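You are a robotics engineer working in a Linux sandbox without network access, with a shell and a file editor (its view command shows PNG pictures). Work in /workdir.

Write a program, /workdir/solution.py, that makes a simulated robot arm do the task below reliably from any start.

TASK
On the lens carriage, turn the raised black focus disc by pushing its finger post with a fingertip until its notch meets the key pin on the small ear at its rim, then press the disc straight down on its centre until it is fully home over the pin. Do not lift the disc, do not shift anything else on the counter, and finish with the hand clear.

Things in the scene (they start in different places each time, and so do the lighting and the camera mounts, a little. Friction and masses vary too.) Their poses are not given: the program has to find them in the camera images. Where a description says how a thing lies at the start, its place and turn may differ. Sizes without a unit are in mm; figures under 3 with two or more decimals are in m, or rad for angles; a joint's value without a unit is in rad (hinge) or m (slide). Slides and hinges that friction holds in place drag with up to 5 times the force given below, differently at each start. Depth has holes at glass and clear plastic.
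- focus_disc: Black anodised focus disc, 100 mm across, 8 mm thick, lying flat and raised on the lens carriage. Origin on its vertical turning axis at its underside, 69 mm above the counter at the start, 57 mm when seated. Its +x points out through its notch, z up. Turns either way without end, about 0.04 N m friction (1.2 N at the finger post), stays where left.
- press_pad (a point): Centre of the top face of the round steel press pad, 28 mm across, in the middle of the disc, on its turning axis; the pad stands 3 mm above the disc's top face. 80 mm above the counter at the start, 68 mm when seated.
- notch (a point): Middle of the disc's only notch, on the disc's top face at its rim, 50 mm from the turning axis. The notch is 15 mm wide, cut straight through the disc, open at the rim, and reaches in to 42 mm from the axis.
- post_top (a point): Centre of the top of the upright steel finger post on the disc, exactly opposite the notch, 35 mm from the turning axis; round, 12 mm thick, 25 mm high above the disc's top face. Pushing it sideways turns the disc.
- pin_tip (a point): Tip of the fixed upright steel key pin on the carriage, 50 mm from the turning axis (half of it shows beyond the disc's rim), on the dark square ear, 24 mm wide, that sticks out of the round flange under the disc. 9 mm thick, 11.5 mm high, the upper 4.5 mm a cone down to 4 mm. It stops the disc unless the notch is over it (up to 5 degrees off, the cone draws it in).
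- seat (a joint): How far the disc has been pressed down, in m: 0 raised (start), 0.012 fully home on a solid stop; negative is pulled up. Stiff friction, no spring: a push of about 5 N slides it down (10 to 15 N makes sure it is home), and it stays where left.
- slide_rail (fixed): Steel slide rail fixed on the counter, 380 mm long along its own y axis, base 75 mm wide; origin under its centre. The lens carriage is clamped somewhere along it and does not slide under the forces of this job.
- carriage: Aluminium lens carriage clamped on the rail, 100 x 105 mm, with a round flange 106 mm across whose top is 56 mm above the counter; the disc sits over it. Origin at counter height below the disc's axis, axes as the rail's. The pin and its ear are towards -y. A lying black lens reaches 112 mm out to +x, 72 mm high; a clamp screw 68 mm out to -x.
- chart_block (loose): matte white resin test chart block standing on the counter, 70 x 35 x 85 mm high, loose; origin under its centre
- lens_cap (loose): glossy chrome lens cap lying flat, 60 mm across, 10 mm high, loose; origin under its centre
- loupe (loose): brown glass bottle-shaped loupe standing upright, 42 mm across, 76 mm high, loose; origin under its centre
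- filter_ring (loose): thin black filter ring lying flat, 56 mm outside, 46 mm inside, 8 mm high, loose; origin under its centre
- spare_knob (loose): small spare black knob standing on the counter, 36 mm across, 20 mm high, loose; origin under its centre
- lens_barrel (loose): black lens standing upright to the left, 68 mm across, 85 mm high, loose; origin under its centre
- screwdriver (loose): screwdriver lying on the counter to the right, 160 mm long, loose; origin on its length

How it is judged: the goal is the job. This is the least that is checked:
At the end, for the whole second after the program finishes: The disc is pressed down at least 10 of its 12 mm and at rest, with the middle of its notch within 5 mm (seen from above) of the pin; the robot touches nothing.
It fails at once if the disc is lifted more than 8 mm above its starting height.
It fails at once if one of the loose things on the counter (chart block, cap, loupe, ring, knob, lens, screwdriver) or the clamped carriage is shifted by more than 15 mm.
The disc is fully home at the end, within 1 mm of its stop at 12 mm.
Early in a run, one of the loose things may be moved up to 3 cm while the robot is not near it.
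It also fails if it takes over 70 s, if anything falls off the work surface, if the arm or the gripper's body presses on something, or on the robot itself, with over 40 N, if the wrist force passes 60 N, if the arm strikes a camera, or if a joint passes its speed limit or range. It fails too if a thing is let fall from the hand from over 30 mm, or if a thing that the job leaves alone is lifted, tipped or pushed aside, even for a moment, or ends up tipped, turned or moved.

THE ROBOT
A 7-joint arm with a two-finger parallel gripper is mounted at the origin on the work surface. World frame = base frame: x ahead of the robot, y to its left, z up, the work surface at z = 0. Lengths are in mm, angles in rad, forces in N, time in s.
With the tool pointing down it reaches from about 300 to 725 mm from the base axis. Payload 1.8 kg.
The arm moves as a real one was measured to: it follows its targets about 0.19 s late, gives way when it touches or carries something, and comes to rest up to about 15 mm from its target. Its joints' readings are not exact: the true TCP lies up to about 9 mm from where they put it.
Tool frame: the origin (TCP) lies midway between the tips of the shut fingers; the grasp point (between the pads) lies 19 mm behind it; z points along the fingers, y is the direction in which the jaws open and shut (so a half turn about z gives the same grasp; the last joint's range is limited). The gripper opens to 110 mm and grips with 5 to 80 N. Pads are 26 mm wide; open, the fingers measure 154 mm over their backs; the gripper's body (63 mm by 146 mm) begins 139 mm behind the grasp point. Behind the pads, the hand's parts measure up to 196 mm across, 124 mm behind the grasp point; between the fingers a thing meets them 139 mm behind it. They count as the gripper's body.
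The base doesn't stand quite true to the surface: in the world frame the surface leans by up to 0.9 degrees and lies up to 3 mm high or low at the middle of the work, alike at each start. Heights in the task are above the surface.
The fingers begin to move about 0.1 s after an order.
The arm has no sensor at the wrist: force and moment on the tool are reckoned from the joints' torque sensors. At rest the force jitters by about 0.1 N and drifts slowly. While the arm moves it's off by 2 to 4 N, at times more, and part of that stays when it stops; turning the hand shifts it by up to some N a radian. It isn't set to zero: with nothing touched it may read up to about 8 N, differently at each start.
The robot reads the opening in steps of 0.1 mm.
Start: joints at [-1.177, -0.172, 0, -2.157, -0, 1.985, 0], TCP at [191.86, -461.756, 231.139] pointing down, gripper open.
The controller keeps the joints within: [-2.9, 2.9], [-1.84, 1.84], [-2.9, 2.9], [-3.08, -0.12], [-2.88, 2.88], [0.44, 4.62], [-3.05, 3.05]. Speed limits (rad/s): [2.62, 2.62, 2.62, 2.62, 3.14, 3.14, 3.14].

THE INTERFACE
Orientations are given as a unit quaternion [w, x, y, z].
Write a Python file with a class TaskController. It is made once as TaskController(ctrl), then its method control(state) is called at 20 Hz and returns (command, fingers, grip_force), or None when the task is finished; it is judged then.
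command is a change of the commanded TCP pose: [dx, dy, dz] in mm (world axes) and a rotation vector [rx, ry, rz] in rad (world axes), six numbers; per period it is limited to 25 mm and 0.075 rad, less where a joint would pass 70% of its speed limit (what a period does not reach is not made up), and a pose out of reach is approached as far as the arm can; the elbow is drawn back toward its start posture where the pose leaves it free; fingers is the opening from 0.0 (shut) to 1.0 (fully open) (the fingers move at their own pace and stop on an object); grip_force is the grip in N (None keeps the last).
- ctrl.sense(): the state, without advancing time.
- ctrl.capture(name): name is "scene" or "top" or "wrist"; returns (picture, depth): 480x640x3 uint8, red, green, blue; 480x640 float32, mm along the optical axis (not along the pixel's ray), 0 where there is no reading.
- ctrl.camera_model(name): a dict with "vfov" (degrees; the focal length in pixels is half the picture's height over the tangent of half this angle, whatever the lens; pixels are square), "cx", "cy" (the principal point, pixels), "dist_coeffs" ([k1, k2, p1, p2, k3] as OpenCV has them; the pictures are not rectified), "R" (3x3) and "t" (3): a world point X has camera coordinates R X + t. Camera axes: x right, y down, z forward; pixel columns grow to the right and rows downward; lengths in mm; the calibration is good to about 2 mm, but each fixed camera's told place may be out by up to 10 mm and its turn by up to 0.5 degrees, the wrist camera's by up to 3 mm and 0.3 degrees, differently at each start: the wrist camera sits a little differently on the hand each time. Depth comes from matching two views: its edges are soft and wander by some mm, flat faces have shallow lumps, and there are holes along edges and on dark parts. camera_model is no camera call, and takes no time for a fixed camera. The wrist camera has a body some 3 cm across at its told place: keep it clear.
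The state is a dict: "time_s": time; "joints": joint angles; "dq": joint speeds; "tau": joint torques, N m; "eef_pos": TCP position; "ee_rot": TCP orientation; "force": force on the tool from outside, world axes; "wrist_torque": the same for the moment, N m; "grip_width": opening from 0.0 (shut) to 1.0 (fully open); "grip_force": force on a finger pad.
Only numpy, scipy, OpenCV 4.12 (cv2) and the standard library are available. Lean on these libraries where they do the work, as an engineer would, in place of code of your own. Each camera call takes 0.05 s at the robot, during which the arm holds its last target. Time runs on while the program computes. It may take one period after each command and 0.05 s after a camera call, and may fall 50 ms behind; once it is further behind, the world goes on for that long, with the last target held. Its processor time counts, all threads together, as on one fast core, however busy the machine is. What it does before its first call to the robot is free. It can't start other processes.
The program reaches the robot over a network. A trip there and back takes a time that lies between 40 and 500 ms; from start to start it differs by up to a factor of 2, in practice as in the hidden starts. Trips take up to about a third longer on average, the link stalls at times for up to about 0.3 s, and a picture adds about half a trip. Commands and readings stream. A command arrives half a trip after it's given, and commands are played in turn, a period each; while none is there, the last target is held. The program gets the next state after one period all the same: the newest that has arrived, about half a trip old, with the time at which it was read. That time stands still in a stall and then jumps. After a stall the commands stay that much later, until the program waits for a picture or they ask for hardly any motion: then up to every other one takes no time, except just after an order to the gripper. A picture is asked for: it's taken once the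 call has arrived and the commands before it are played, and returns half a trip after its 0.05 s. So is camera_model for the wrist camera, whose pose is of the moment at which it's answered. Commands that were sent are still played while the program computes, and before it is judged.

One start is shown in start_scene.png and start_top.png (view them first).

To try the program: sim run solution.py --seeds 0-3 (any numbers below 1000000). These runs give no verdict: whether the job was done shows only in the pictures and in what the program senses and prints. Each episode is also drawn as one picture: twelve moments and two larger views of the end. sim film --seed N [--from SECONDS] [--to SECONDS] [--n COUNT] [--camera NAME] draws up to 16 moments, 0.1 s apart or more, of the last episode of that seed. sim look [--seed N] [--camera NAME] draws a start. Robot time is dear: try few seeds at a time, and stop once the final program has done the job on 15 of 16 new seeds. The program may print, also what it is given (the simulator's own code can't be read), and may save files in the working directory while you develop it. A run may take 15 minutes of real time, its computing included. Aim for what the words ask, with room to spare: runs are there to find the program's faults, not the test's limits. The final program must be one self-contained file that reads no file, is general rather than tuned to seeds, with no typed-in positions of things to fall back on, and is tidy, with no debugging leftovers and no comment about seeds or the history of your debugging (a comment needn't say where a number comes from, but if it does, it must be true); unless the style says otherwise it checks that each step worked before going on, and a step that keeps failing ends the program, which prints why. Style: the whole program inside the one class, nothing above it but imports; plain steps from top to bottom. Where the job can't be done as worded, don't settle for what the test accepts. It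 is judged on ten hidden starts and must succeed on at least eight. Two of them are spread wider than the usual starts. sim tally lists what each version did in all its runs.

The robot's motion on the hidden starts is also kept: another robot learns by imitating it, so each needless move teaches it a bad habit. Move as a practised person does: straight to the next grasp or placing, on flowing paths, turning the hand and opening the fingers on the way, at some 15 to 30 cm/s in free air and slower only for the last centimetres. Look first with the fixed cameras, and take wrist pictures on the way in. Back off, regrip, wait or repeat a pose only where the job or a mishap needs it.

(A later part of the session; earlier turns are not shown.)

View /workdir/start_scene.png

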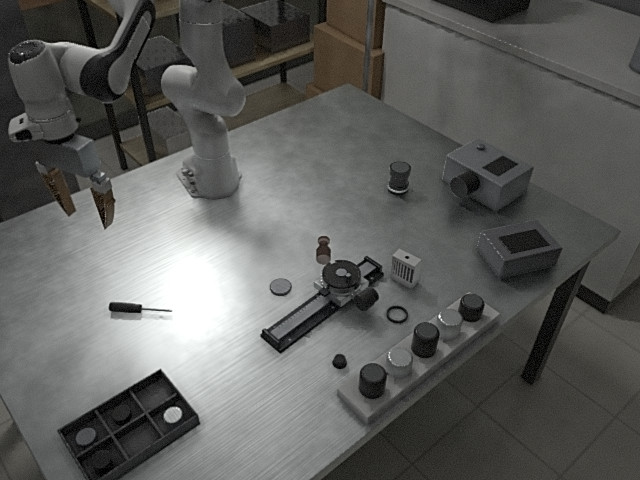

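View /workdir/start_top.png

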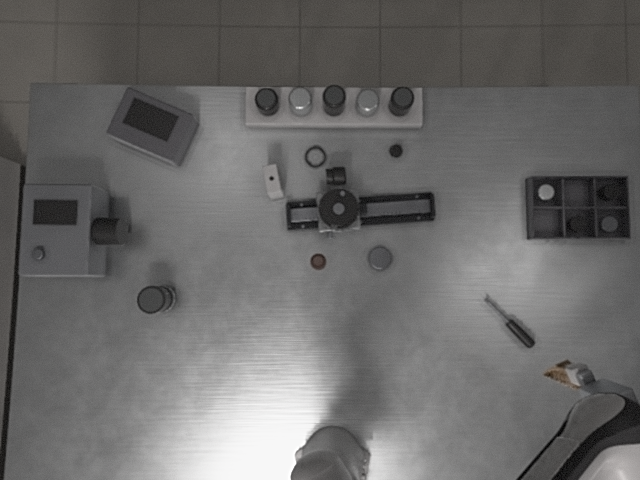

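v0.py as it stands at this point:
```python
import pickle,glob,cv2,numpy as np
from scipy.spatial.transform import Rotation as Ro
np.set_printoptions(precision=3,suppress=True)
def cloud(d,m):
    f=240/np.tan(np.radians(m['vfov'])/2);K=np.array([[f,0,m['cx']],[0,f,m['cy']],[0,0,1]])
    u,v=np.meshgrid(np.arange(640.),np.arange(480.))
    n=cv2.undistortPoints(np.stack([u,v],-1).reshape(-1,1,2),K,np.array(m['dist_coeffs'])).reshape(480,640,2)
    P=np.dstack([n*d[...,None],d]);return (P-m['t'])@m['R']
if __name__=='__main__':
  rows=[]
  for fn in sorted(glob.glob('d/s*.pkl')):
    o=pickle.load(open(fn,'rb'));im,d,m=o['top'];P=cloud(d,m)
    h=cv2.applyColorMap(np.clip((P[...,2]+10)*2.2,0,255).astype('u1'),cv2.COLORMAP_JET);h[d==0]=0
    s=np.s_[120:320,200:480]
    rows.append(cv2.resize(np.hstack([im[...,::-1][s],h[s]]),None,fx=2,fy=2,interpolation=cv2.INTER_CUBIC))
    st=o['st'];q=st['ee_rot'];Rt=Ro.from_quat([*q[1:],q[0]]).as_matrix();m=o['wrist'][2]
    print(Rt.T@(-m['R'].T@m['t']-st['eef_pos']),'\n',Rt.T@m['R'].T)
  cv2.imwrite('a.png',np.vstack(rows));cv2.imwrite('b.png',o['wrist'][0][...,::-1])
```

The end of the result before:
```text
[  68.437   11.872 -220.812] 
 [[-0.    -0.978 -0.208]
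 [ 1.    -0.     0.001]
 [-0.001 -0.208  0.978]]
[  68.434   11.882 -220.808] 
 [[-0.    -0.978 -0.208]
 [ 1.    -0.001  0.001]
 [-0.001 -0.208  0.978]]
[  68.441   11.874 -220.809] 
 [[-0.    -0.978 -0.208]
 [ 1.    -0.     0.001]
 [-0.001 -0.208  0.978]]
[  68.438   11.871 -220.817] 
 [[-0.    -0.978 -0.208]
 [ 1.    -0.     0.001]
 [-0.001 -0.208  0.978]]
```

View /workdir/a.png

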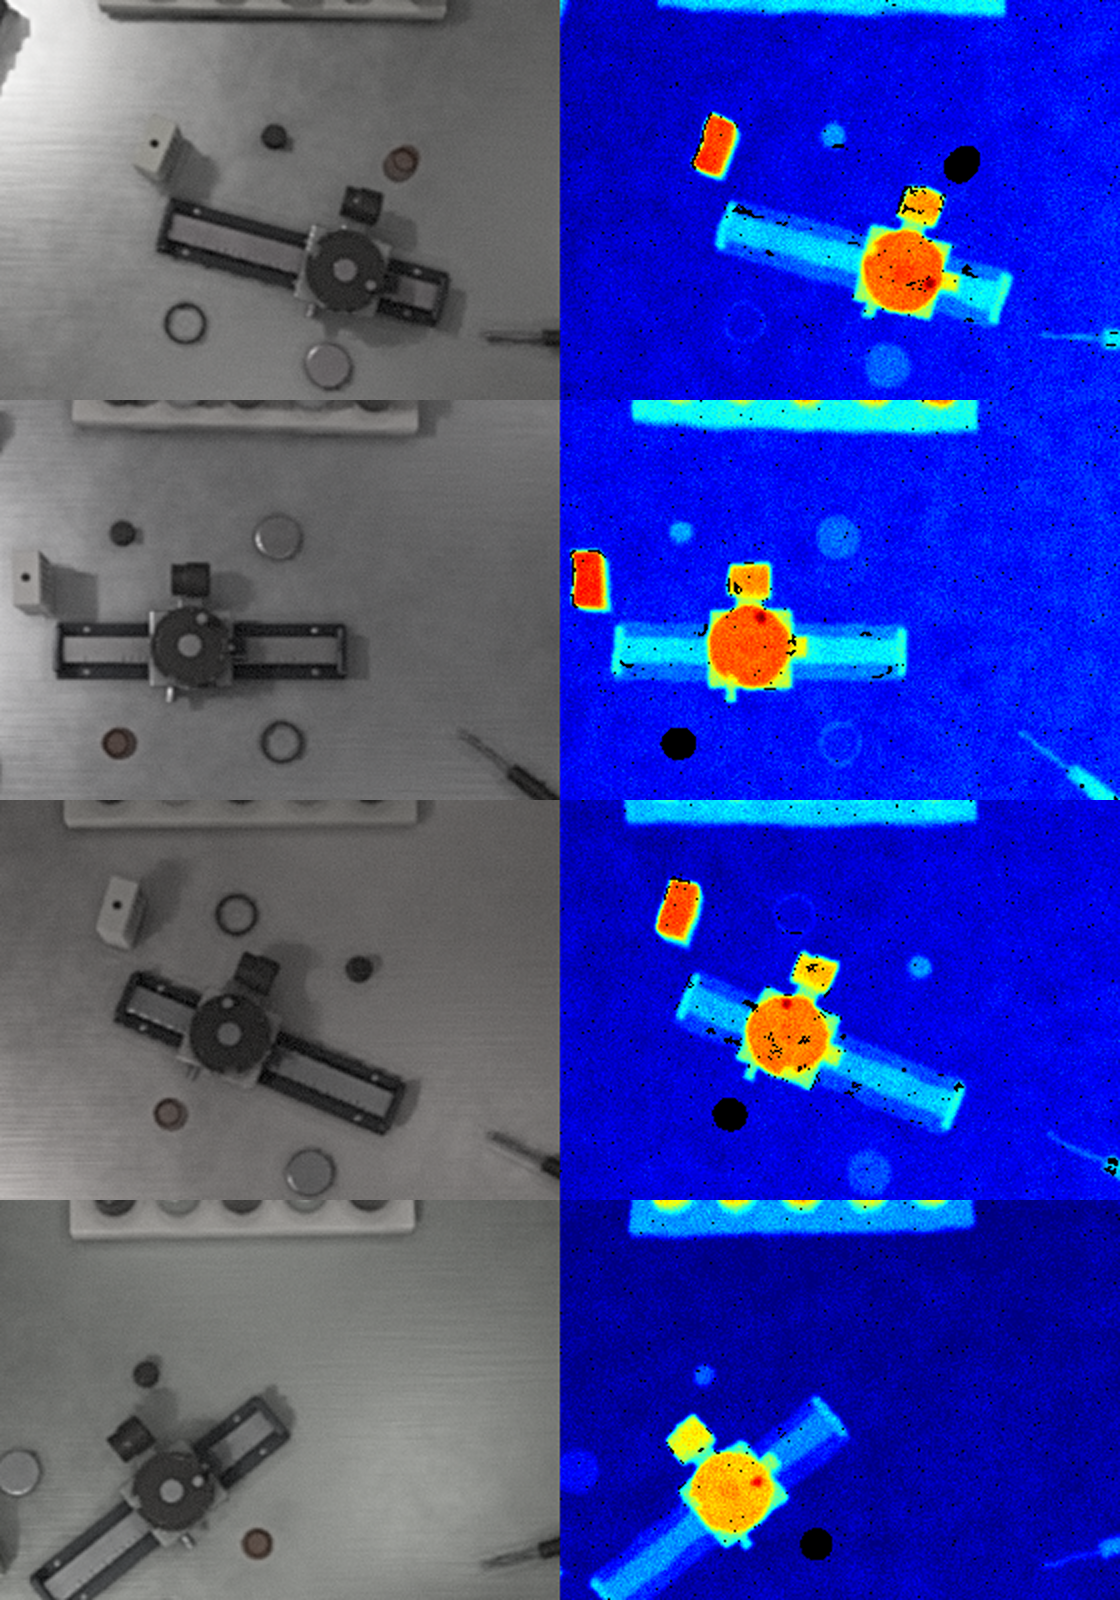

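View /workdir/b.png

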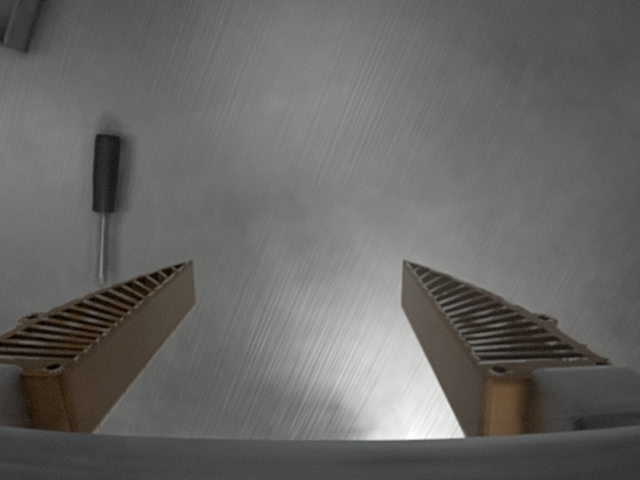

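```bash
cd /workdir; cat > p1.py <<'E'
import numpy as np, pickle, os, cv2
from scipy.spatial.transform import Rotation as Ro
from scipy import ndimage
class TaskController:
    def __init__(s, ctrl):
        s.ctrl=ctrl; s.g=s.run(); s.log=[]; s.pics=[]; s.fingers=1.
    def control(s, st):
        s.st=st
        c=next(s.g,None)
        if c is None:
            pickle.dump((s.log,s.pics,s.info),open('/workdir/d/e_%d.pkl'%round(s.info[0][0]),'wb')); return None
        s.log.append((st,s.p.copy(),s.yaw))
        return c,s.fingers,40
    def cloud(s,d,m):
        f=240/np.tan(np.radians(m['vfov'])/2);K=np.array([[f,0,m['cx']],[0,f,m['cy']],[0,0,1]])
        v,u=np.nonzero(d[::2,::2]>0);u=u*2;v=v*2
        n=cv2.undistortPoints(np.c_[u,v].astype('f4')[:,None],K,np.array(m['dist_coeffs']))[:,0]
        z=d[v,u][:,None]
        return (np.c_[n*z,z]-m['t'])@m['R']
    def top(s,im,d,m):
        from v0 import cloud
    def coarse(s,im,d,m):
        f=240/np.tan(np.radians(m['vfov'])/2);K=np.array([[f,0,m['cx']],[0,f,m['cy']],[0,0,1]])
        v,u=np.nonzero(d>0)
        n=cv2.undistortPoints(np.c_[u,v].astype('f4')[:,None],K,np.array(m['dist_coeffs']))[:,0]
        z=d[v,u][:,None];P=(np.c_[n*z,z]-m['t'])@m['R']
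        P=P[(P[:,0]>250)&(P[:,0]<800)&(abs(P[:,1])<450)]
        A=np.c_[P[:,:2],np.ones(len(P))];h=P[:,2]-np.median(P[:,2])
        for tol in (15,8,5):
            k=abs(h)<tol;h=P[:,2]-A@np.linalg.lstsq(A[k],P[k,2],rcond=None)[0]
        H=np.full((184,300),np.nan);H[((P[:,0]-250)/3).astype(int),((P[:,1]+450)/3).astype(int)]=h
        lev=np.where(np.isnan(H),0,np.where(abs(H-77)<9,1,-1)).astype('f4')
        r=np.hypot(*np.mgrid[-22:23,-22:23])*3
        k=(r<46)/np.sum(r<46)-((r>54)&(r<66))/np.sum((r>54)&(r<66))
        S=cv2.filter2D(lev,-1,k);i,j=np.unravel_index(S.argmax(),S.shape)
        c=np.array([250+3*i+1.5,-450+3*j+1.5])
        for _ in range(3): c=P[(np.hypot(*(P[:,:2]-c).T)<56)&(h>68),:2].mean(0)
        Q=P[:,:2]-c;r=np.hypot(*Q.T)
        k=(abs(r-35)<10)&(h>np.sort(h[abs(r-35)<10])[-10]);post=np.median(Q[k],0)
        lens=Q[(r>70)&(r<110)&(h>55)&(h<76)];lens=np.median(lens,0)
        return c,np.arctan2(post[1],post[0]),np.arctan2(lens[1],lens[0]),S.max()
    def to(s,p,yaw):
        c=np.r_[p-s.p,0,0,yaw-s.yaw];s.p=np.array(p,float);s.yaw=yaw;return c
    def move(s,p,yaw,T):
        p0,y0=s.p.copy(),s.yaw;n=int(T*20)
        for i in range(1,n+1):
            t=i/n;t=t**3*(10-15*t+6*t*t)
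            yield s.to(p0+(np.array(p)-p0)*t,y0+(yaw-y0)*t)
    def wait(s,T):
        for i in range(int(T*20)): yield np.zeros(6)
    def pic(s):
        s.pics.append(s.ctrl.capture('wrist')+(s.ctrl.camera_model('wrist'),s.ctrl.sense()))
    def run(s):
        s.p=s.st['eef_pos'].copy();s.yaw=-1.177
        s.info=c,a,b,sc=s.coarse(*s.ctrl.capture('top'),s.ctrl.camera_model('top'));print(s.info)
        wrap=lambda x:(x+np.pi)%(2*np.pi)-np.pi
        turn=wrap(b+np.pi/2-a);sg=np.sign(turn)
        y0=min([a+k*np.pi for k in range(-2,3)],key=lambda y:abs(y+turn/2))
        def pose(t,z):
            u=np.array([np.cos(a+t),np.sin(a+t)]);n=sg*np.array([-u[1],u[0]])
            return np.r_[c+35*u+n*19,z],y0+t
        s.fingers=50/110
        yield from s.move(*pose(0,170),3.2)
        yield from s.wait(1);s.pic()
        yield from s.move(*pose(0,125),1)
        yield from s.wait(1);s.pic()
        for i in range(1,61):
            t=i/60;t=t*t*(3-2*t)
            yield s.to(*pose(t*turn,125))
        yield from s.wait(1);s.pic()
        for d in ([1,0,0],[0,1,0],[-1,0,0],[0,-1,0]):
            for i in range(20): yield s.to(s.p+.4*np.array(d),s.yaw)
            yield from s.wait(.5)
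        s.fingers=0
        yield from s.move(np.r_[c,120],s.yaw,1)
        yield from s.wait(1);s.pic()
E
sim run p1.py --seeds 0-2; ls d pics
```

```text
seed 0: ran (20.57 s, 0.08 s of it while the program computed)
  peaks (forces smoothed over 0.04 s; joint_speed as a share of its limit): {'wrist_N': 0.76, 'joint_speed': 0.19}
  printed:
    (array([556.36654955,  19.34510752]), np.float64(-0.010200697356193543), np.float64(-0.42998840698702606), np.float32(1.7728454))
seed 1: ran (20.47 s, 0.09 s of it while the program computed)
  peaks (forces smoothed over 0.04 s; joint_speed as a share of its limit): {'wrist_N': 0.74, 'joint_speed': 0.47}
  printed:
    (array([477.72957187, 108.76774279]), np.float64(-1.3118434821832425), np.float64(0.6723446468378672), np.float32(1.8500223))
seed 2: ran (21.05 s, 0.07 s of it while the program computed)
  peaks (forces smoothed over 0.04 s; joint_speed as a share of its limit): {'wrist_N': 0.85, 'joint_speed': 0.3}
  printed:
    (array([543.25147875,  69.61556607]), np.float64(-0.40983787886826795), np.float64(0.0013925597876553073), np.float32(1.8108405))
seed 0 drawn, picture: /workdir/pics/film_7_0.png
seed 1 drawn, picture: /workdir/pics/film_7_1.png
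seed 2 drawn, picture: /workdir/pics/film_7_2.png
3 run
d:
e_478.pkl
e_543.pkl
e_556.pkl
s0_868.pkl
s1_865.pkl
s2_866.pkl
s3_870.pkl

pics:
film_7_0.png
film_7_1.png
film_7_2.png
```

```bash
cd /workdir; cat > v1.py <<'E'
import pickle,glob,cv2,numpy as np
from v0 import *
import matplotlib
E
python3 v1.py; cat > v1.py <<'E'
import pickle,glob,cv2,numpy as np
from v0 import *
rows=[]
for fn in sorted(glob.glob('d/e*.pkl')):
    log,pics,info=pickle.load(open(fn,'rb'))
    rows.append(np.hstack([p[0][120:440,120:520,::-1] for p in pics]))
    if '478' in fn:
      for st,p,y in log[::3]:
        q=st['ee_rot'];R=Ro.from_quat([*q[1:],q[0]]);Rd=Ro.from_euler('z',y)*Ro.from_euler('x',np.pi)
        print('%.2f'%st['time_s'],p.round(1),(st['eef_pos']-p).round(1),np.degrees((R*Rd.inv()).as_rotvec()).round(1),st['force'].round(1))
cv2.imwrite('a.png',np.vstack(rows))
E
python3 v1.py
```

View /workdir/a.png

```text
0.00 [ 192.1 -462.2  232. ] [-0. -0.  0.] [-0.1 -0.   0. ] [-0.1 -3.5 -1.1]
0.34 [ 192.8 -461.1  231.8] [-0.6 -1.2  0.1] [-0.1 -0.  -0.4] [-0.  -3.5 -1. ]
0.50 [ 195.2 -456.4  231.3] [-3.  -5.8  0.7] [-0.1 -0.  -1.9] [-0.2 -3.5 -0.9]
0.65 [ 200.4 -446.4  230.1] [ -7.  -15.4   1.9] [-0.1 -0.  -4.9] [ 0.  -3.4 -0.9]
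0.79 [ 208.8 -430.1  228.2] [-11.7 -29.7   3.4] [-0.1  0.  -8.8] [-1.3 -3.  -1.2]
0.94 [ 220.7 -407.2  225.6] [-17.1 -45.2   3.7] [  0.1   0.2 -13. ] [-1.  -1.9 -0.8]
1.09 [ 236.  -377.6  222.1] [-23.2 -59.2   4.2] [  0.4   0.6 -17.2] [ 0.6 -4.2 -1. ]
1.24 [ 254.4 -342.2  218. ] [-29.4 -71.5   6. ] [  0.5   1.  -21.2] [ 1.3 -2.5 -2.2]
1.39 [ 275.4 -301.8  213.3] [-34.9 -81.6   8.1] [  0.4   1.4 -24.6] [ 1.2 -3.   0.1]
1.54 [ 298.2 -257.8  208.2] [-38.6 -88.4   9.8] [  0.4   1.7 -27.5] [ 3.  -1.5 -0.9]
1.69 [ 322.1 -211.7  202.8] [-41.  -92.2  11.1] [  0.3   1.9 -29.9] [ 2.3 -0.2 -0.4]
1.84 [ 346.4 -165.   197.4] [-42.1 -93.2  11.7] [  0.1   1.9 -32.2] [ 1.5  0.9 -2. ]
1.99 [ 370.  -119.4  192.1] [-42.2 -91.4  11.8] [ -0.2   1.7 -34.1] [1.4 1.7 0. ]
2.14 [392.3 -76.4 187.1] [-41.3 -87.   11.5] [ -0.5   1.4 -35.1] [ 0.   2.9 -1.8]
2.30 [412.5 -37.6 182.5] [-39.3 -77.7  12.1] [ -0.8   0.8 -34.1] [-0.2  3.9 -0.9]
2.43 [429.9  -4.  178.6] [-40.4 -73.7  12. ] [ -1.    0.2 -33.6] [-0.9  4.5 -1. ]
2.59 [444.1  23.4 175.4] [-37.7 -60.8   9.2] [ -1.   -0.2 -29.6] [-1.6  5.5 -2.1]
2.74 [454.9  44.1 173. ] [-32.6 -47.7   7.7] [ -0.6  -0.2 -25.7] [-2.1  4.2 -1.8]
2.89 [462.2  58.2 171.4] [-25.8 -33.2   6.1] [ -0.1  -0.  -21.7] [-3.9  4.7 -0.7]
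3.04 [466.4  66.3 170.4] [-19.2 -19.2   4.1] [  0.4   0.2 -17.7] [-2.4  5.5 -0.7]
3.19 [468.1  69.6 170.1] [-13.4  -8.    2. ] [  0.6   0.5 -14.2] [-3.7  3.9 -1. ]
3.34 [468.3  70.1 170. ] [-9.1 -0.1  0.4] [  0.5   0.6 -11.6] [-4.8  4.8 -1.1]
3.49 [468.3  70.1 170. ] [-6.8  3.2 -0.2] [  0.5   0.7 -10.4] [-3.7  4.7 -0.9]
3.64 [468.3  70.1 170. ] [-6.   3.1 -0.3] [  0.5   0.7 -10. ] [-3.   5.2 -1.5]
3.79 [468.3  70.1 170. ] [-5.8  2.5 -0.1] [ 0.5  0.7 -9.9] [-3.6  6.  -2.3]
3.94 [468.3  70.1 170. ] [-5.7  2.5  0.1] [ 0.6  0.7 -9.8] [-3.5  6.1 -1.9]
4.09 [468.3  70.1 170. ] [-5.7  2.6  0.2] [ 0.6  0.7 -9.7] [-4.   6.4 -2.4]
4.24 [468.3  70.1 170. ] [-5.7  2.6  0.2] [ 0.6  0.7 -9.6] [-3.9  6.2 -2.4]
4.39 [468.3  70.1 169.9] [-5.8  2.6  0.2] [ 0.6  0.7 -9.5] [-4.5  6.2 -2.5]
4.72 [468.3  70.1 167.4] [-5.8  2.6  2.8] [ 0.6  0.7 -9.4] [-4.5  5.9 -2.6]
4.88 [468.3  70.1 159.4] [-5.9  2.6 10.6] [ 0.6  0.7 -9.4] [-4.3  5.8 -1.9]
5.03 [468.3  70.1 147.5] [-5.   2.7 21.1] [ 0.7  0.7 -9.3] [-4.1  5.1 -1. ]
5.17 [468.3  70.1 135.6] [-2.3  3.1 27.7] [ 0.7  0.6 -9.2] [-4.1  5.6  1.2]
5.33 [468.3  70.1 127.6] [-0.8  3.2 24.3] [ 0.8  0.6 -9.1] [-3.7  5.8  0.7]
5.47 [468.3  70.1 125.1] [-1.   3.  13.6] [ 0.8  0.8 -9. ] [-3.9  4.2 -0.5]
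5.62 [468.3  70.1 125. ] [-1.7  3.   4.3] [ 0.7  1.  -8.9] [-5.1  4.6 -0.4]
5.78 [468.3  70.1 125. ] [-1.9  3.   1.3] [ 0.7  1.1 -8.8] [-4.4  4.4  0.4]
5.92 [468.3  70.1 125. ] [-1.6  3.1  1.3] [ 0.7  1.1 -8.8] [-4.7  4.4  0.5]
6.08 [468.3  70.1 125. ] [-1.6  3.1  1.3] [ 0.7  1.  -8.8] [-4.8  4.3  0.6]
6.22 [468.3  70.1 125. ] [-1.6  3.1  1.4] [ 0.8  1.  -8.7] [-5.   4.5  0.4]
6.38 [468.3  70.1 125. ] [-1.6  3.1  1.4] [ 0.8  1.  -8.7] [-5.4  4.5  0.4]
6.53 [468.3  70.1 125. ] [-1.6  3.1  1.4] [ 0.8  1.  -8.7] [-5.2  4.5  0.2]
6.85 [467.6  70.3 125. ] [-0.8  2.9  1.5] [ 0.8  1.  -7.5] [-4.9  4.8  0.4]
7.01 [465.4  70.9 125. ] [1.4 2.3 1.5] [ 0.8  1.  -4.4] [-4.4  4.5  0.5]
7.15 [462.1  72.2 125. ] [4.7 1.2 1.5] [ 0.9  1.  -0.6] [-4.4  4.1  0.2]
7.30 [457.9  74.2 125. ] [ 8.  -0.2  0.9] [0.9 1.  2.9] [-4.   4.2 -0.6]
7.46 [453.2  77.4 125. ] [10.4 -2.3 -0.9] [0.9 1.2 5.8] [-3.7  4.7 -0.9]
7.61 [448.4  81.8 125. ] [12.1 -5.4 -2.4] [0.9 1.4 8.4] [-1.6  5.2 -1.5]
7.75 [444.1  87.5 125. ] [12.6 -8.7 -2.7] [ 0.8  1.4 11. ] [0.  3.6 0.3]
7.91 [440.6  94.3 125. ] [ 11.2 -10.9  -2.3] [ 0.6  1.4 12.3] [-1.1  3.6 -1.7]
8.05 [438.5 101.9 125. ] [  9.1 -13.2  -1.9] [ 0.4  1.3 14.3] [-1.   4.  -0.7]
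8.20 [437.9 110.  125. ] [  6.1 -14.8  -1.5] [ 0.1  1.2 15.2] [ 0.4  3.9 -1.2]
8.35 [439.  118.1 125. ] [  2.7 -15.6  -1.3] [-0.1  1.2 15.6] [-0.1  2.  -1.3]
8.50 [441.6 125.6 125. ] [ -1.1 -15.6  -1.2] [-0.3  1.  15.6] [ 1.7  2.2 -0.5]
8.65 [445.5 132.1 125. ] [ -5.9 -15.2  -1.3] [-0.5  0.9 15. ] [ 2.   0.9 -1.4]
8.80 [450.2 137.5 125. ] [-10.9 -14.4  -1. ] [-0.6  0.7 13.9] [ 1.6  1.1 -1. ]
8.95 [455.2 141.6 125. ] [-14.4 -13.1   0.6] [-0.7  0.4 12.3] [ 1.3  0.4 -2.4]
9.10 [460.1 144.5 125. ] [-15.2 -10.7   1.9] [-0.6  0.2 10.1] [ 1.3 -1.7 -1.2]
9.25 [464.4 146.3 125. ] [-14.5  -8.3   2. ] [-0.4  0.1  7.5] [ 1.1 -0.6 -1.3]
9.40 [467.8 147.3 125. ] [-12.7  -6.3   1.5] [-0.2  0.2  4.3] [ 0.3 -1.5 -1.9]
9.55 [470.  147.8 125. ] [-10.2  -4.4   0.9] [0.  0.2 0.8] [ 1.  -1.3 -0.8]
9.70 [470.8 148.  125. ] [-7.3 -2.6  0.5] [ 0.2  0.2 -3.3] [ 1.1 -1.6 -0.4]
9.85 [470.8 148.  125. ] [-5.  -1.2  0.2] [ 0.3  0.3 -6.5] [-0.9 -3.  -1. ]
10.00 [470.8 148.  125. ] [-3.9 -0.4 -0. ] [ 0.4  0.3 -7.9] [-0.9 -3.3 -2.3]
10.15 [470.8 148.  125. ] [-3.8 -0.1 -0.1] [ 0.5  0.4 -8.2] [-0.1 -3.4 -1.3]
10.30 [470.8 148.  125. ] [-3.8  0.  -0. ] [ 0.5  0.4 -8.4] [ 0.1 -3.6 -1.7]
10.46 [470.8 148.  125. ] [-3.9  0.3  0. ] [ 0.6  0.4 -8.4] [ 0.4 -3.5 -1.3]
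10.60 [470.8 148.  125. ] [-3.9  0.5  0.1] [ 0.6  0.4 -8.4] [ 0.7 -3.3 -1.3]
10.75 [471.2 148.  125. ] [-4.3  0.5  0.1] [ 0.6  0.4 -8.4] [ 0.7 -3.3 -1.3]
11.08 [472.4 148.  125. ] [-5.6  0.7  0.1] [ 0.6  0.4 -8.4] [ 0.9 -3.1 -1.2]
11.23 [473.6 148.  125. ] [-6.4  0.6  0.1] [ 0.6  0.4 -8.4] [ 0.6 -3.7 -1.3]
11.38 [474.8 148.  125. ] [-6.6  0.5  0.2] [ 0.6  0.4 -8.4] [ 1.3 -3.1 -1.2]
11.53 [476. 148. 125.] [-6.6  0.5  0.2] [ 0.6  0.3 -8.4] [ 1.3 -3.7 -1.1]
11.68 [477.2 148.  125. ] [-6.5  0.5  0.2] [ 0.7  0.3 -8.4] [ 0.7 -3.7 -1.7]
11.83 [478.4 148.  125. ] [-6.4  0.6  0.1] [ 0.7  0.3 -8.4] [ 0.3 -3.8 -1.7]
11.97 [478.8 148.  125. ] [-5.6  0.7  0.1] [ 0.7  0.3 -8.4] [ 0.5 -3.8 -1.7]
12.13 [478.8 148.  125. ] [-4.2  0.7  0.1] [ 0.7  0.3 -8.4] [ 0.6 -4.  -1.4]
12.28 [478.8 148.  125. ] [-3.6  0.8 -0.1] [ 0.7  0.3 -8.4] [ 0.5 -3.5 -1.1]
12.43 [478.8 148.4 125. ] [-3.5  0.5 -0.2] [ 0.7  0.3 -8.4] [ 0.3 -3.9 -0.8]
12.58 [478.8 149.6 125. ] [-3.5 -0.6 -0.2] [ 0.7  0.3 -8.4] [ 0.3 -3.6 -0.8]
12.73 [478.8 150.8 125. ] [-3.5 -1.4 -0.1] [ 0.7  0.3 -8.4] [ 0.1 -3.5 -0.2]
12.88 [478.8 152.  125. ] [-3.6 -1.4 -0.1] [ 0.7  0.3 -8.4] [ 0.4 -3.4 -0.8]
13.03 [478.8 153.2 125. ] [-3.6 -1.3 -0. ] [ 0.7  0.3 -8.4] [ 0.9 -4.1 -0.4]
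13.18 [478.8 154.4 125. ] [-3.6 -1.2 -0.1] [ 0.7  0.3 -8.4] [ 0.5 -4.  -0.8]
13.33 [478.8 155.6 125. ] [-3.6 -1.2 -0.1] [ 0.7  0.3 -8.4] [ 1.  -3.4 -0.5]
13.48 [478.8 156.  125. ] [-3.5 -0.5 -0.1] [ 0.7  0.3 -8.4] [ 1.4 -3.1 -0. ]
13.63 [478.8 156.  125. ] [-3.5  0.7 -0.1] [ 0.7  0.3 -8.4] [ 1.3 -3.5 -0.6]
13.79 [478.8 156.  125. ] [-3.5  1.2 -0.2] [ 0.7  0.3 -8.4] [ 1.6 -2.7 -1.2]
13.93 [478.4 156.  125. ] [-3.   1.1 -0.2] [ 0.7  0.3 -8.4] [ 1.3 -2.6 -1.3]
14.08 [477.2 156.  125. ] [-1.7  1.  -0.2] [ 0.7  0.3 -8.4] [ 1.3 -2.5 -1.1]
14.23 [476. 156. 125.] [-0.6  1.1 -0.2] [ 0.7  0.3 -8.4] [ 1.5 -2.4 -1.2]
14.38 [474.8 156.  125. ] [ 0.5  1.5 -0.2] [ 0.7  0.3 -8.4] [ 0.7 -2.7 -1.4]
14.53 [473.6 156.  125. ] [ 1.5  2.  -0.2] [ 0.7  0.3 -8.4] [ 0.8 -2.6 -1.5]
14.68 [472.4 156.  125. ] [ 2.6  2.4 -0.2] [ 0.8  0.3 -8.4] [ 1.  -2.3 -1.5]
14.83 [471.2 156.  125. ] [ 3.7  2.7 -0.2] [ 0.8  0.3 -8.4] [ 1.2 -2.3 -1.3]
14.98 [470.8 156.  125. ] [ 4.   3.1 -0.2] [ 0.8  0.3 -8.4] [ 1.  -2.3 -1.3]
15.13 [470.8 156.  125. ] [ 3.8  3.5 -0.2] [ 0.8  0.3 -8.4] [ 0.8 -3.  -1. ]
15.28 [470.8 156.  125. ] [ 3.8  3.6 -0.1] [ 0.8  0.3 -8.4] [ 0.7 -3.  -1.6]
15.43 [470.8 155.6 125. ] [ 3.8  4.  -0.1] [ 0.8  0.3 -8.4] [ 0.9 -2.9 -1.2]
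15.53 [470.8 154.4 125. ] [ 3.8  5.2 -0.1] [ 0.8  0.3 -8.4] [ 0.9 -3.  -1.5]
15.73 [470.8 153.2 125. ] [ 3.9  6.  -0.1] [ 0.8  0.3 -8.4] [ 0.5 -2.5 -1.6]
15.88 [470.8 152.  125. ] [ 4.2  6.4 -0.1] [ 0.7  0.3 -8.5] [-0.3 -2.2 -1.6]
16.03 [470.8 150.8 125. ] [ 4.5  6.4 -0.2] [ 0.7  0.3 -8.6] [-1.4 -2.5 -1.2]
16.18 [470.8 149.6 125. ] [ 4.6  6.4 -0.5] [ 0.7  0.3 -8.7] [-0.7 -2.4 -1. ]
16.33 [470.8 148.4 125. ] [ 4.7  6.4 -0.7] [ 0.7  0.3 -8.8] [-0.3 -2.  -0.9]
16.48 [470.8 148.  125. ] [ 4.8  5.7 -0.9] [ 0.6  0.3 -8.9] [-0.3 -2.5 -1.1]
16.63 [470.8 148.  125. ] [ 4.9  4.6 -1.1] [ 0.6  0.4 -9. ] [-0.3 -1.4 -0.7]
16.78 [470.8 148.  125. ] [ 4.9  3.9 -1.2] [ 0.6  0.4 -9.1] [-0.7 -2.1 -0.4]
16.93 [470.8 147.9 125. ] [ 4.9  3.9 -1.2] [ 0.6  0.4 -9.1] [-0.7 -1.9 -0.4]
17.07 [471.2 145.7 124.7] [ 4.5  6.3 -0.9] [ 0.6  0.4 -9. ] [-0.7 -2.3 -0.4]
17.24 [472.4 138.8 123.8] [ 3.3 13.  -0.1] [ 0.6  0.4 -9.1] [-0.8 -1.6 -0.4]
17.38 [474.3 128.4 122.5] [ 1.7 21.1  0.9] [ 0.5  0.4 -9.2] [ 0.4 -1.5 -1.5]
17.52 [476.1 118.  121.2] [ 0.5 26.1  1.4] [ 0.4  0.5 -9.6] [ 0.8 -2.  -1.1]
17.68 [477.3 111.  120.3] [ 0.4 22.8  0.8] [ 0.3  0.6 -9.7] [ 0.6 -1.5 -2.5]
17.83 [477.7 108.8 120. ] [ 1.  15.5 -0.1] [ 0.3  0.8 -9.8] [ 1.1 -0.1  0.1]
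17.98 [477.7 108.8 120. ] [ 1.8  8.4 -0.9] [ 0.3  0.9 -9.8] [-0.1 -1.6 -1.4]
18.13 [477.7 108.8 120. ] [ 2.2  5.1 -1.2] [ 0.3  0.9 -9.8] [ 0.6 -2.1 -1.1]
18.28 [477.7 108.8 120. ] [ 2.2  5.  -1.2] [ 0.3  0.9 -9.8] [ 0.7 -2.1 -0.5]
18.43 [477.7 108.8 120. ] [ 2.2  5.  -1.2] [ 0.3  0.9 -9.8] [ 0.4 -2.3 -0.8]
18.58 [477.7 108.8 120. ] [ 2.2  5.  -1.2] [ 0.3  0.9 -9.8] [ 0.6 -2.3 -0.7]
18.73 [477.7 108.8 120. ] [ 2.2  5.  -1.2] [ 0.3  0.9 -9.8] [ 0.7 -2.6 -0.8]
18.88 [477.7 108.8 120. ] [ 2.2  5.  -1.2] [ 0.3  0.9 -9.8] [ 0.7 -2.5 -0.7]
Traceback (most recent call last):
  File "/workdir/v1.py", line 3, in <module>
    import matplotlib
ModuleNotFoundError: No module named 'matplotlib'
```

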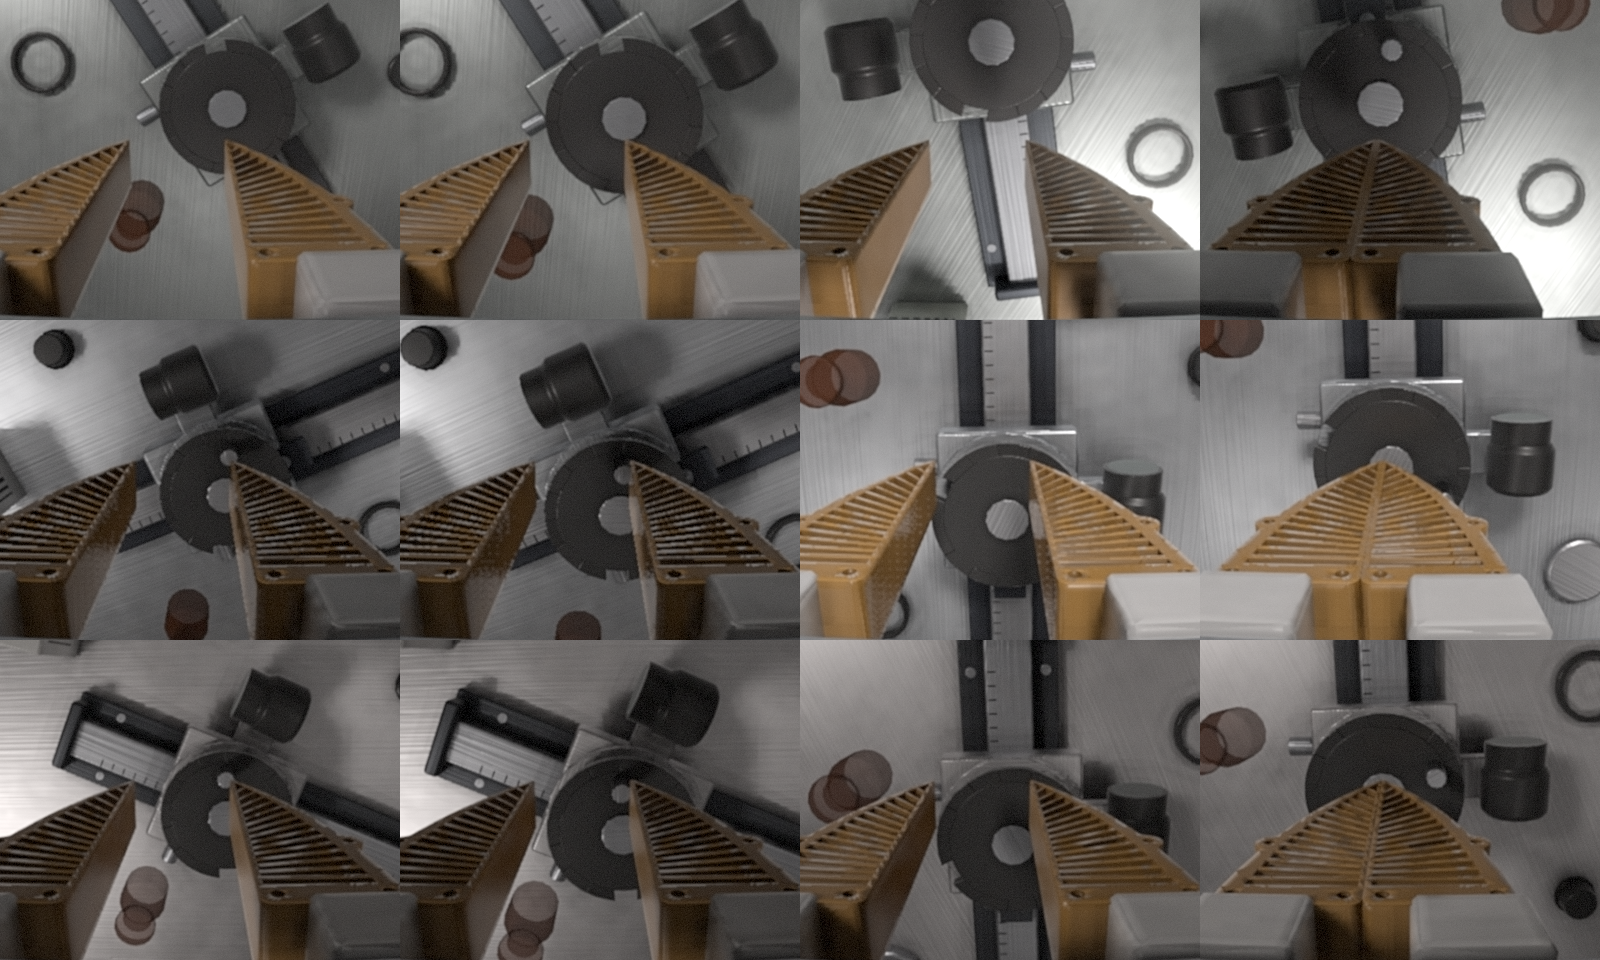

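```bash
cd /workdir; cat > v2.py <<'E'
import pickle,glob,cv2,numpy as np
from v0 import *
rows=[]
for fn,k in zip(sorted(glob.glob('d/e*.pkl')),(2,1,1)):
    log,pics,info=pickle.load(open(fn,'rb'))
    im,d,m,st=pics[k];P=cloud(d,m)
    h=cv2.applyColorMap(np.clip((P[...,2]+10)*2.0,0,255).astype('u1'),cv2.COLORMAP_JET);h[d==0]=0
    s=np.s_[70:250,200:480] if k==2 else np.s_[200:380,200:480]
    g=(255*(im[...,::-1]/255.)**.6).astype('u1')
    rows.append(cv2.resize(np.hstack([g[s],h[s]]),None,fx=2.8,fy=2.8,interpolation=cv2.INTER_CUBIC))
cv2.imwrite('a.png',np.vstack(rows))
rows=[]
for fn in sorted(glob.glob('d/s*.pkl')):
    im,d,m=pickle.load(open(fn,'rb'))['wrist']
    h=cv2.applyColorMap(np.clip((d-190)*4,0,255).astype('u1'),cv2.COLORMAP_JET);h[d==0]=0
    rows.append(cv2.resize(np.hstack([x[245:315,a:a+70] for x in (im[...,::-1],h) for a in (145,385)]),None,fx=5,fy=5,interpolation=cv2.INTER_NEAREST))
cv2.imwrite('b.png',np.vstack(rows))
E
python3 v2.py
```

View /workdir/a.png

View /workdir/b.png

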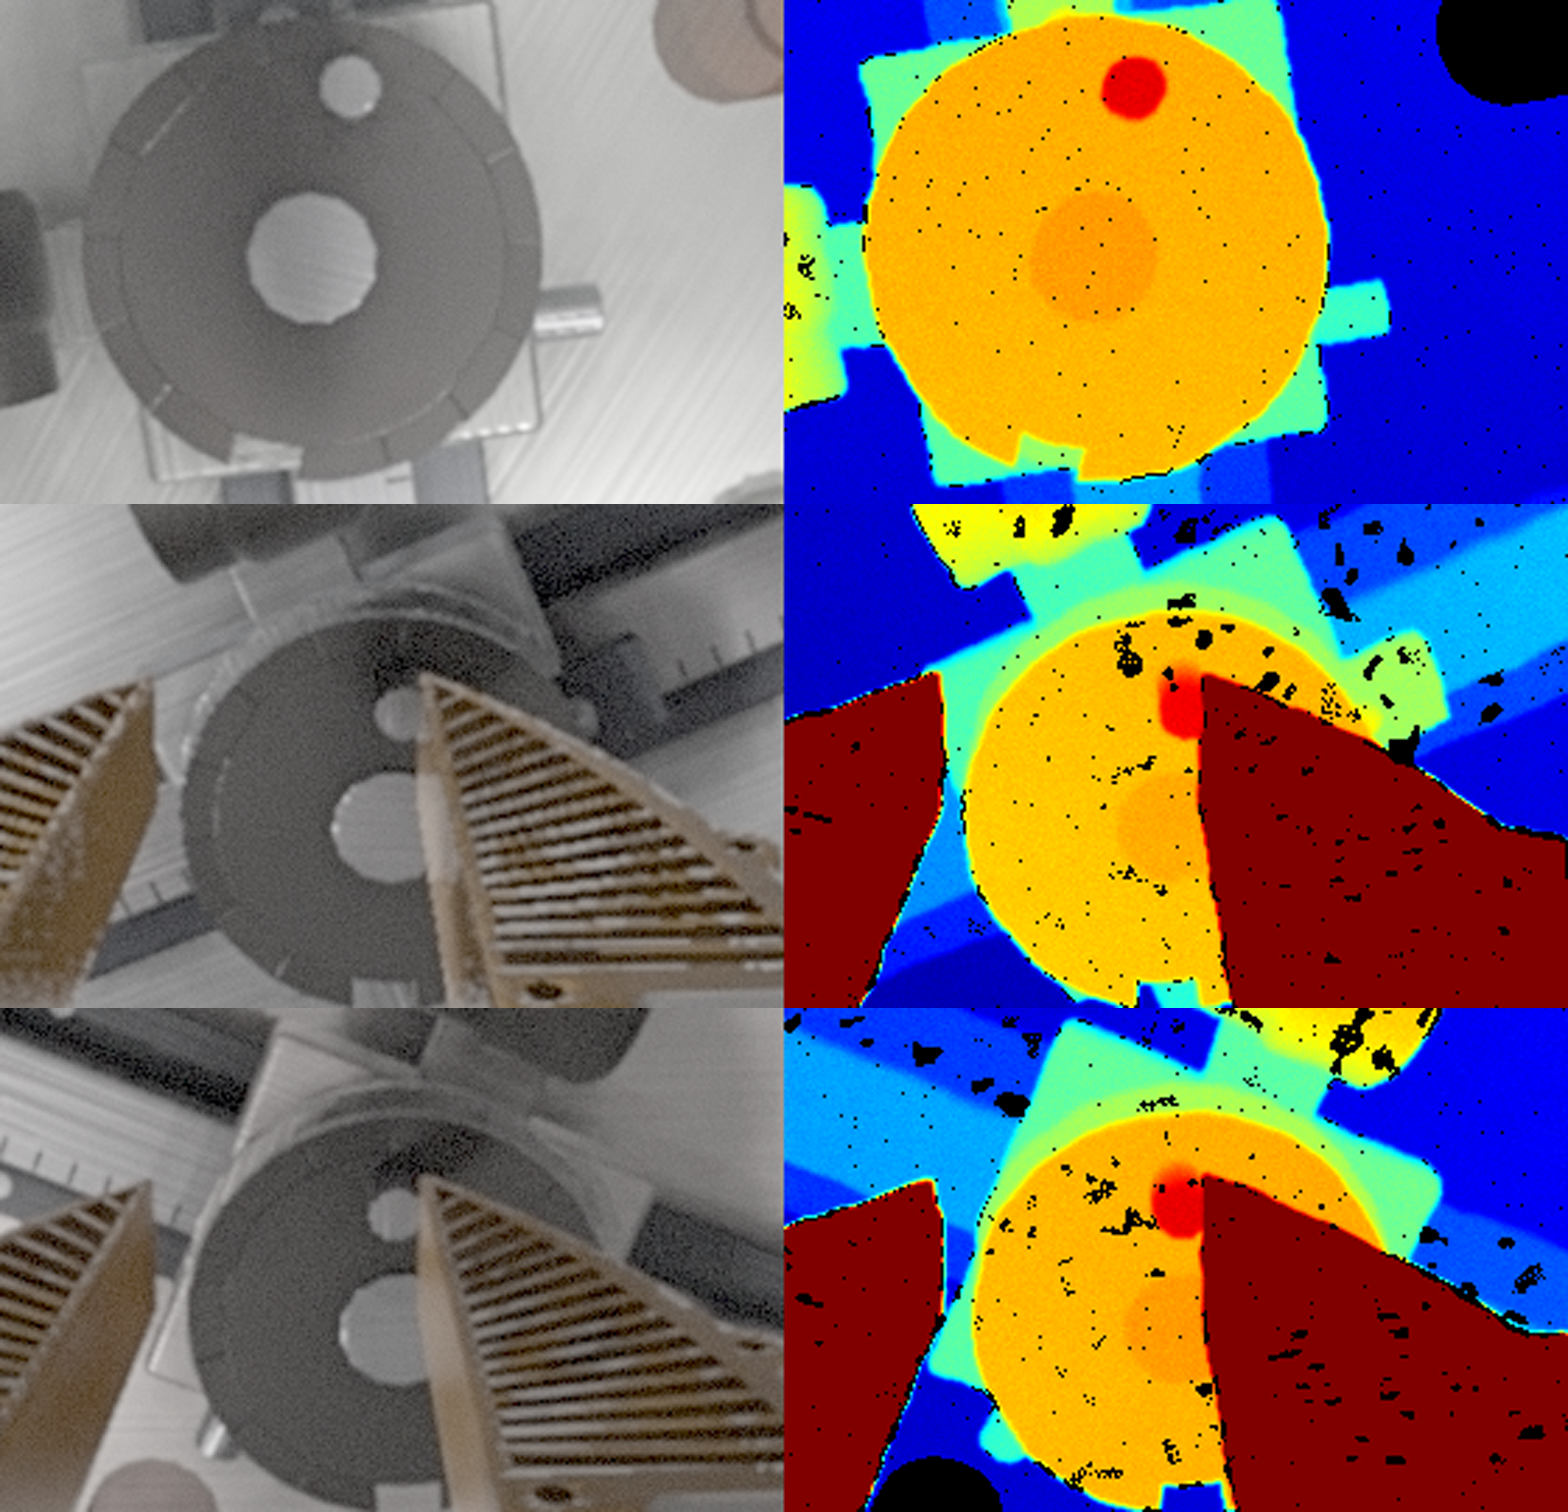

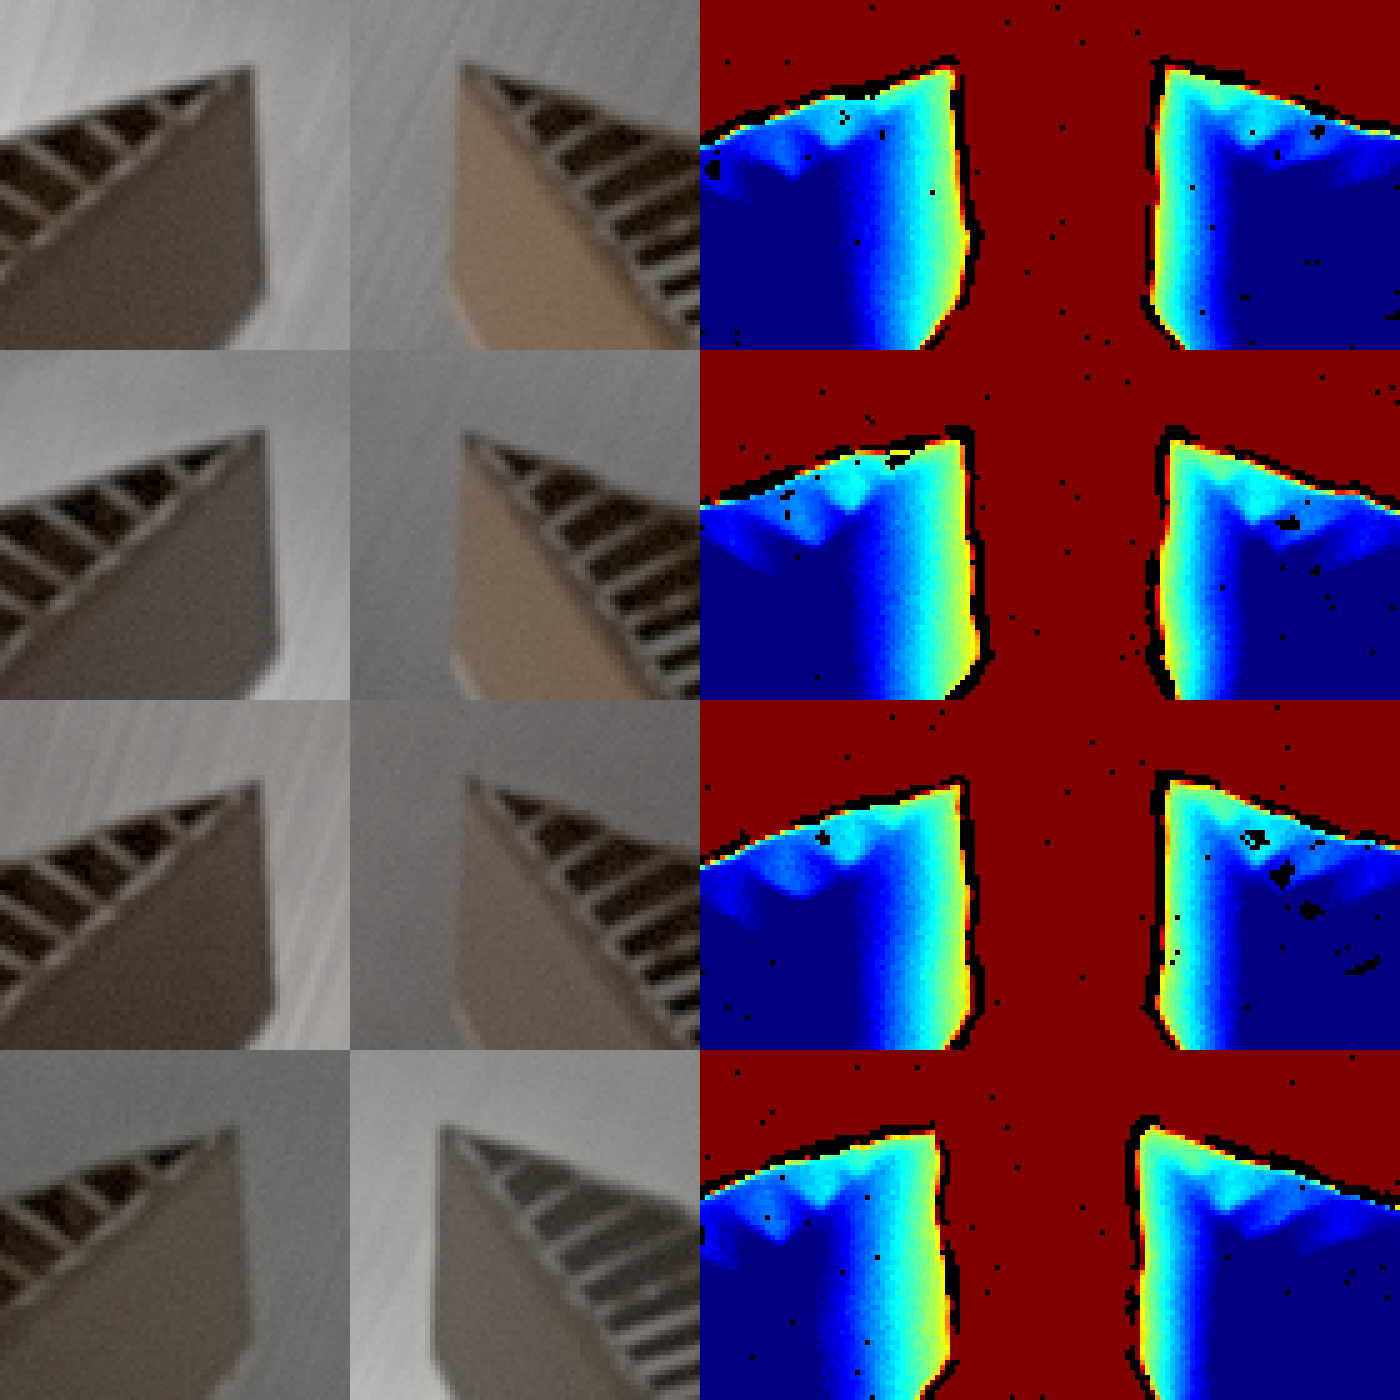

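```bash
cd /workdir; cat > v3.py <<'E'
import pickle,glob,cv2,numpy as np
from v0 import *
def show(d,m,st,im=None):
    P=cloud(d,m)[d>0];q=st['ee_rot'];R=Ro.from_quat([*q[1:],q[0]]).as_matrix();T=(P-st['eef_pos'])@R
    w=st['grip_width']*55;o='w %.1f '%w
    for s in(-1,1):
        F=T[(T[:,2]<10)&(T[:,2]>-70)&(abs(T[:,0])<22)&(abs(s*T[:,1]-w-5)<15)]
        o+=' | '
        for z in (-10,-25,-50):
            k=(abs(F[:,2]-z)<6)&(abs(F[:,0])<8)&(abs(s*F[:,1]-w)<5)
            k2=(abs(F[:,2]-z)<6)&(F[:,0]>6)&(s*F[:,1]>np.median(s*F[k,1])+1)
            o+='y%5.2f x%5.2f  '%(np.median(F[k,1])-s*w,np.percentile(F[k2,0],75) if k2.any() else 0)
        o+='z%.1f'%np.percentile(F[:,2],99)
    print(o);return T
ims=[]
for fn in sorted(glob.glob('d/s*.pkl')):
    o=pickle.load(open(fn,'rb'));im,d,m=o['wrist'];T=show(d,m,o['st'])
for fn in sorted(glob.glob('d/e*.pkl')):
    for im,d,m,st in pickle.load(open(fn,'rb'))[1][:3]: show(d,m,st)
a=np.zeros((600,1200),'u1');T=T[(T[:,2]>-100)&(T[:,2]<15)&(T[:,1]<0)&(abs(T[:,0])<30)&(T[:,1]>-95)]
a[((T[:,2]+100)*5).astype(int),((T[:,1]+100)*5).astype(int)]=255
a[((T[:,2]+100)*5).astype(int),((T[:,0])*5+800).astype(int)]=255
cv2.imwrite('a.png',a)
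E
python3 v3.py
```

View /workdir/a.png

```text
w 55.0  | y 0.45 x12.14  y 0.29 x12.19  y 0.25 x12.28  z-1.6 | y 0.45 x12.39  y 0.49 x12.54  y 0.34 x12.66  z-1.8
w 55.0  | y 0.97 x10.41  y 0.88 x10.43  y 0.99 x10.21  z-1.5 | y 1.31 x 9.53  y 1.40 x 9.84  y 1.19 x 9.95  z-2.8
w 55.0  | y 1.17 x10.53  y 1.18 x10.57  y 1.22 x10.44  z-2.5 | y 1.31 x10.85  y 1.34 x10.82  y 1.12 x10.83  z-0.8
w 55.0  | y-1.86 x11.01  y-2.03 x11.09  y-1.80 x10.82  z-1.7 | y-1.05 x10.59  y-1.06 x11.11  y-1.44 x11.38  z-2.5
w 25.0  | y-1.30 x10.90  y-1.21 x10.91  y-1.46 x11.11  z-2.8 | y-1.42 x11.08  y-1.67 x11.04  y-1.77 x11.15  z0.9
w 25.0  | y-1.27 x10.84  y-1.23 x10.87  y-1.48 x10.99  z0.8 | y-1.63 x11.00  y-1.81 x11.07  y-1.80 x11.19  z4.6
w 25.0  | y-1.43 x10.91  y-1.42 x10.79  y-1.67 x11.08  z-1.6 | y-1.72 x11.05  y-1.73 x11.04  y-1.79 x11.01  z-0.8
w 25.0  | y 1.32 x10.04  y 1.29 x10.14  y 1.23 x10.30  z-1.5 | y 1.05 x 9.78  y 0.88 x 9.85  y 0.80 x 9.92  z1.9
w 25.0  | y 1.60 x10.22  y 1.33 x10.18  y 1.13 x10.52  z1.3 | y 0.95 x10.01  y 0.76 x 9.83  y 0.67 x 9.93  z2.3
w 25.0  | y 1.46 x10.16  y 1.27 x10.11  y 1.19 x10.32  z1.9 | y 0.78 x10.10  y 0.68 x 9.97  y 0.80 x 9.92  z2.6
w 25.0  | y 1.50 x10.20  y 1.41 x10.51  y 1.37 x10.77  z-2.2 | y 1.03 x10.77  y 1.13 x10.65  y 1.20 x10.59  z3.5
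w 25.0  | y 1.56 x10.22  y 1.25 x10.29  y 1.47 x10.62  z1.4 | y 1.26 x10.91  y 1.26 x10.70  y 1.21 x10.59  z5.2
w 25.0  | y 1.62 x10.32  y 1.36 x10.32  y 1.42 x10.69  z0.9 | y 1.17 x10.67  y 1.22 x10.51  y 1.15 x10.58  z2.1
```

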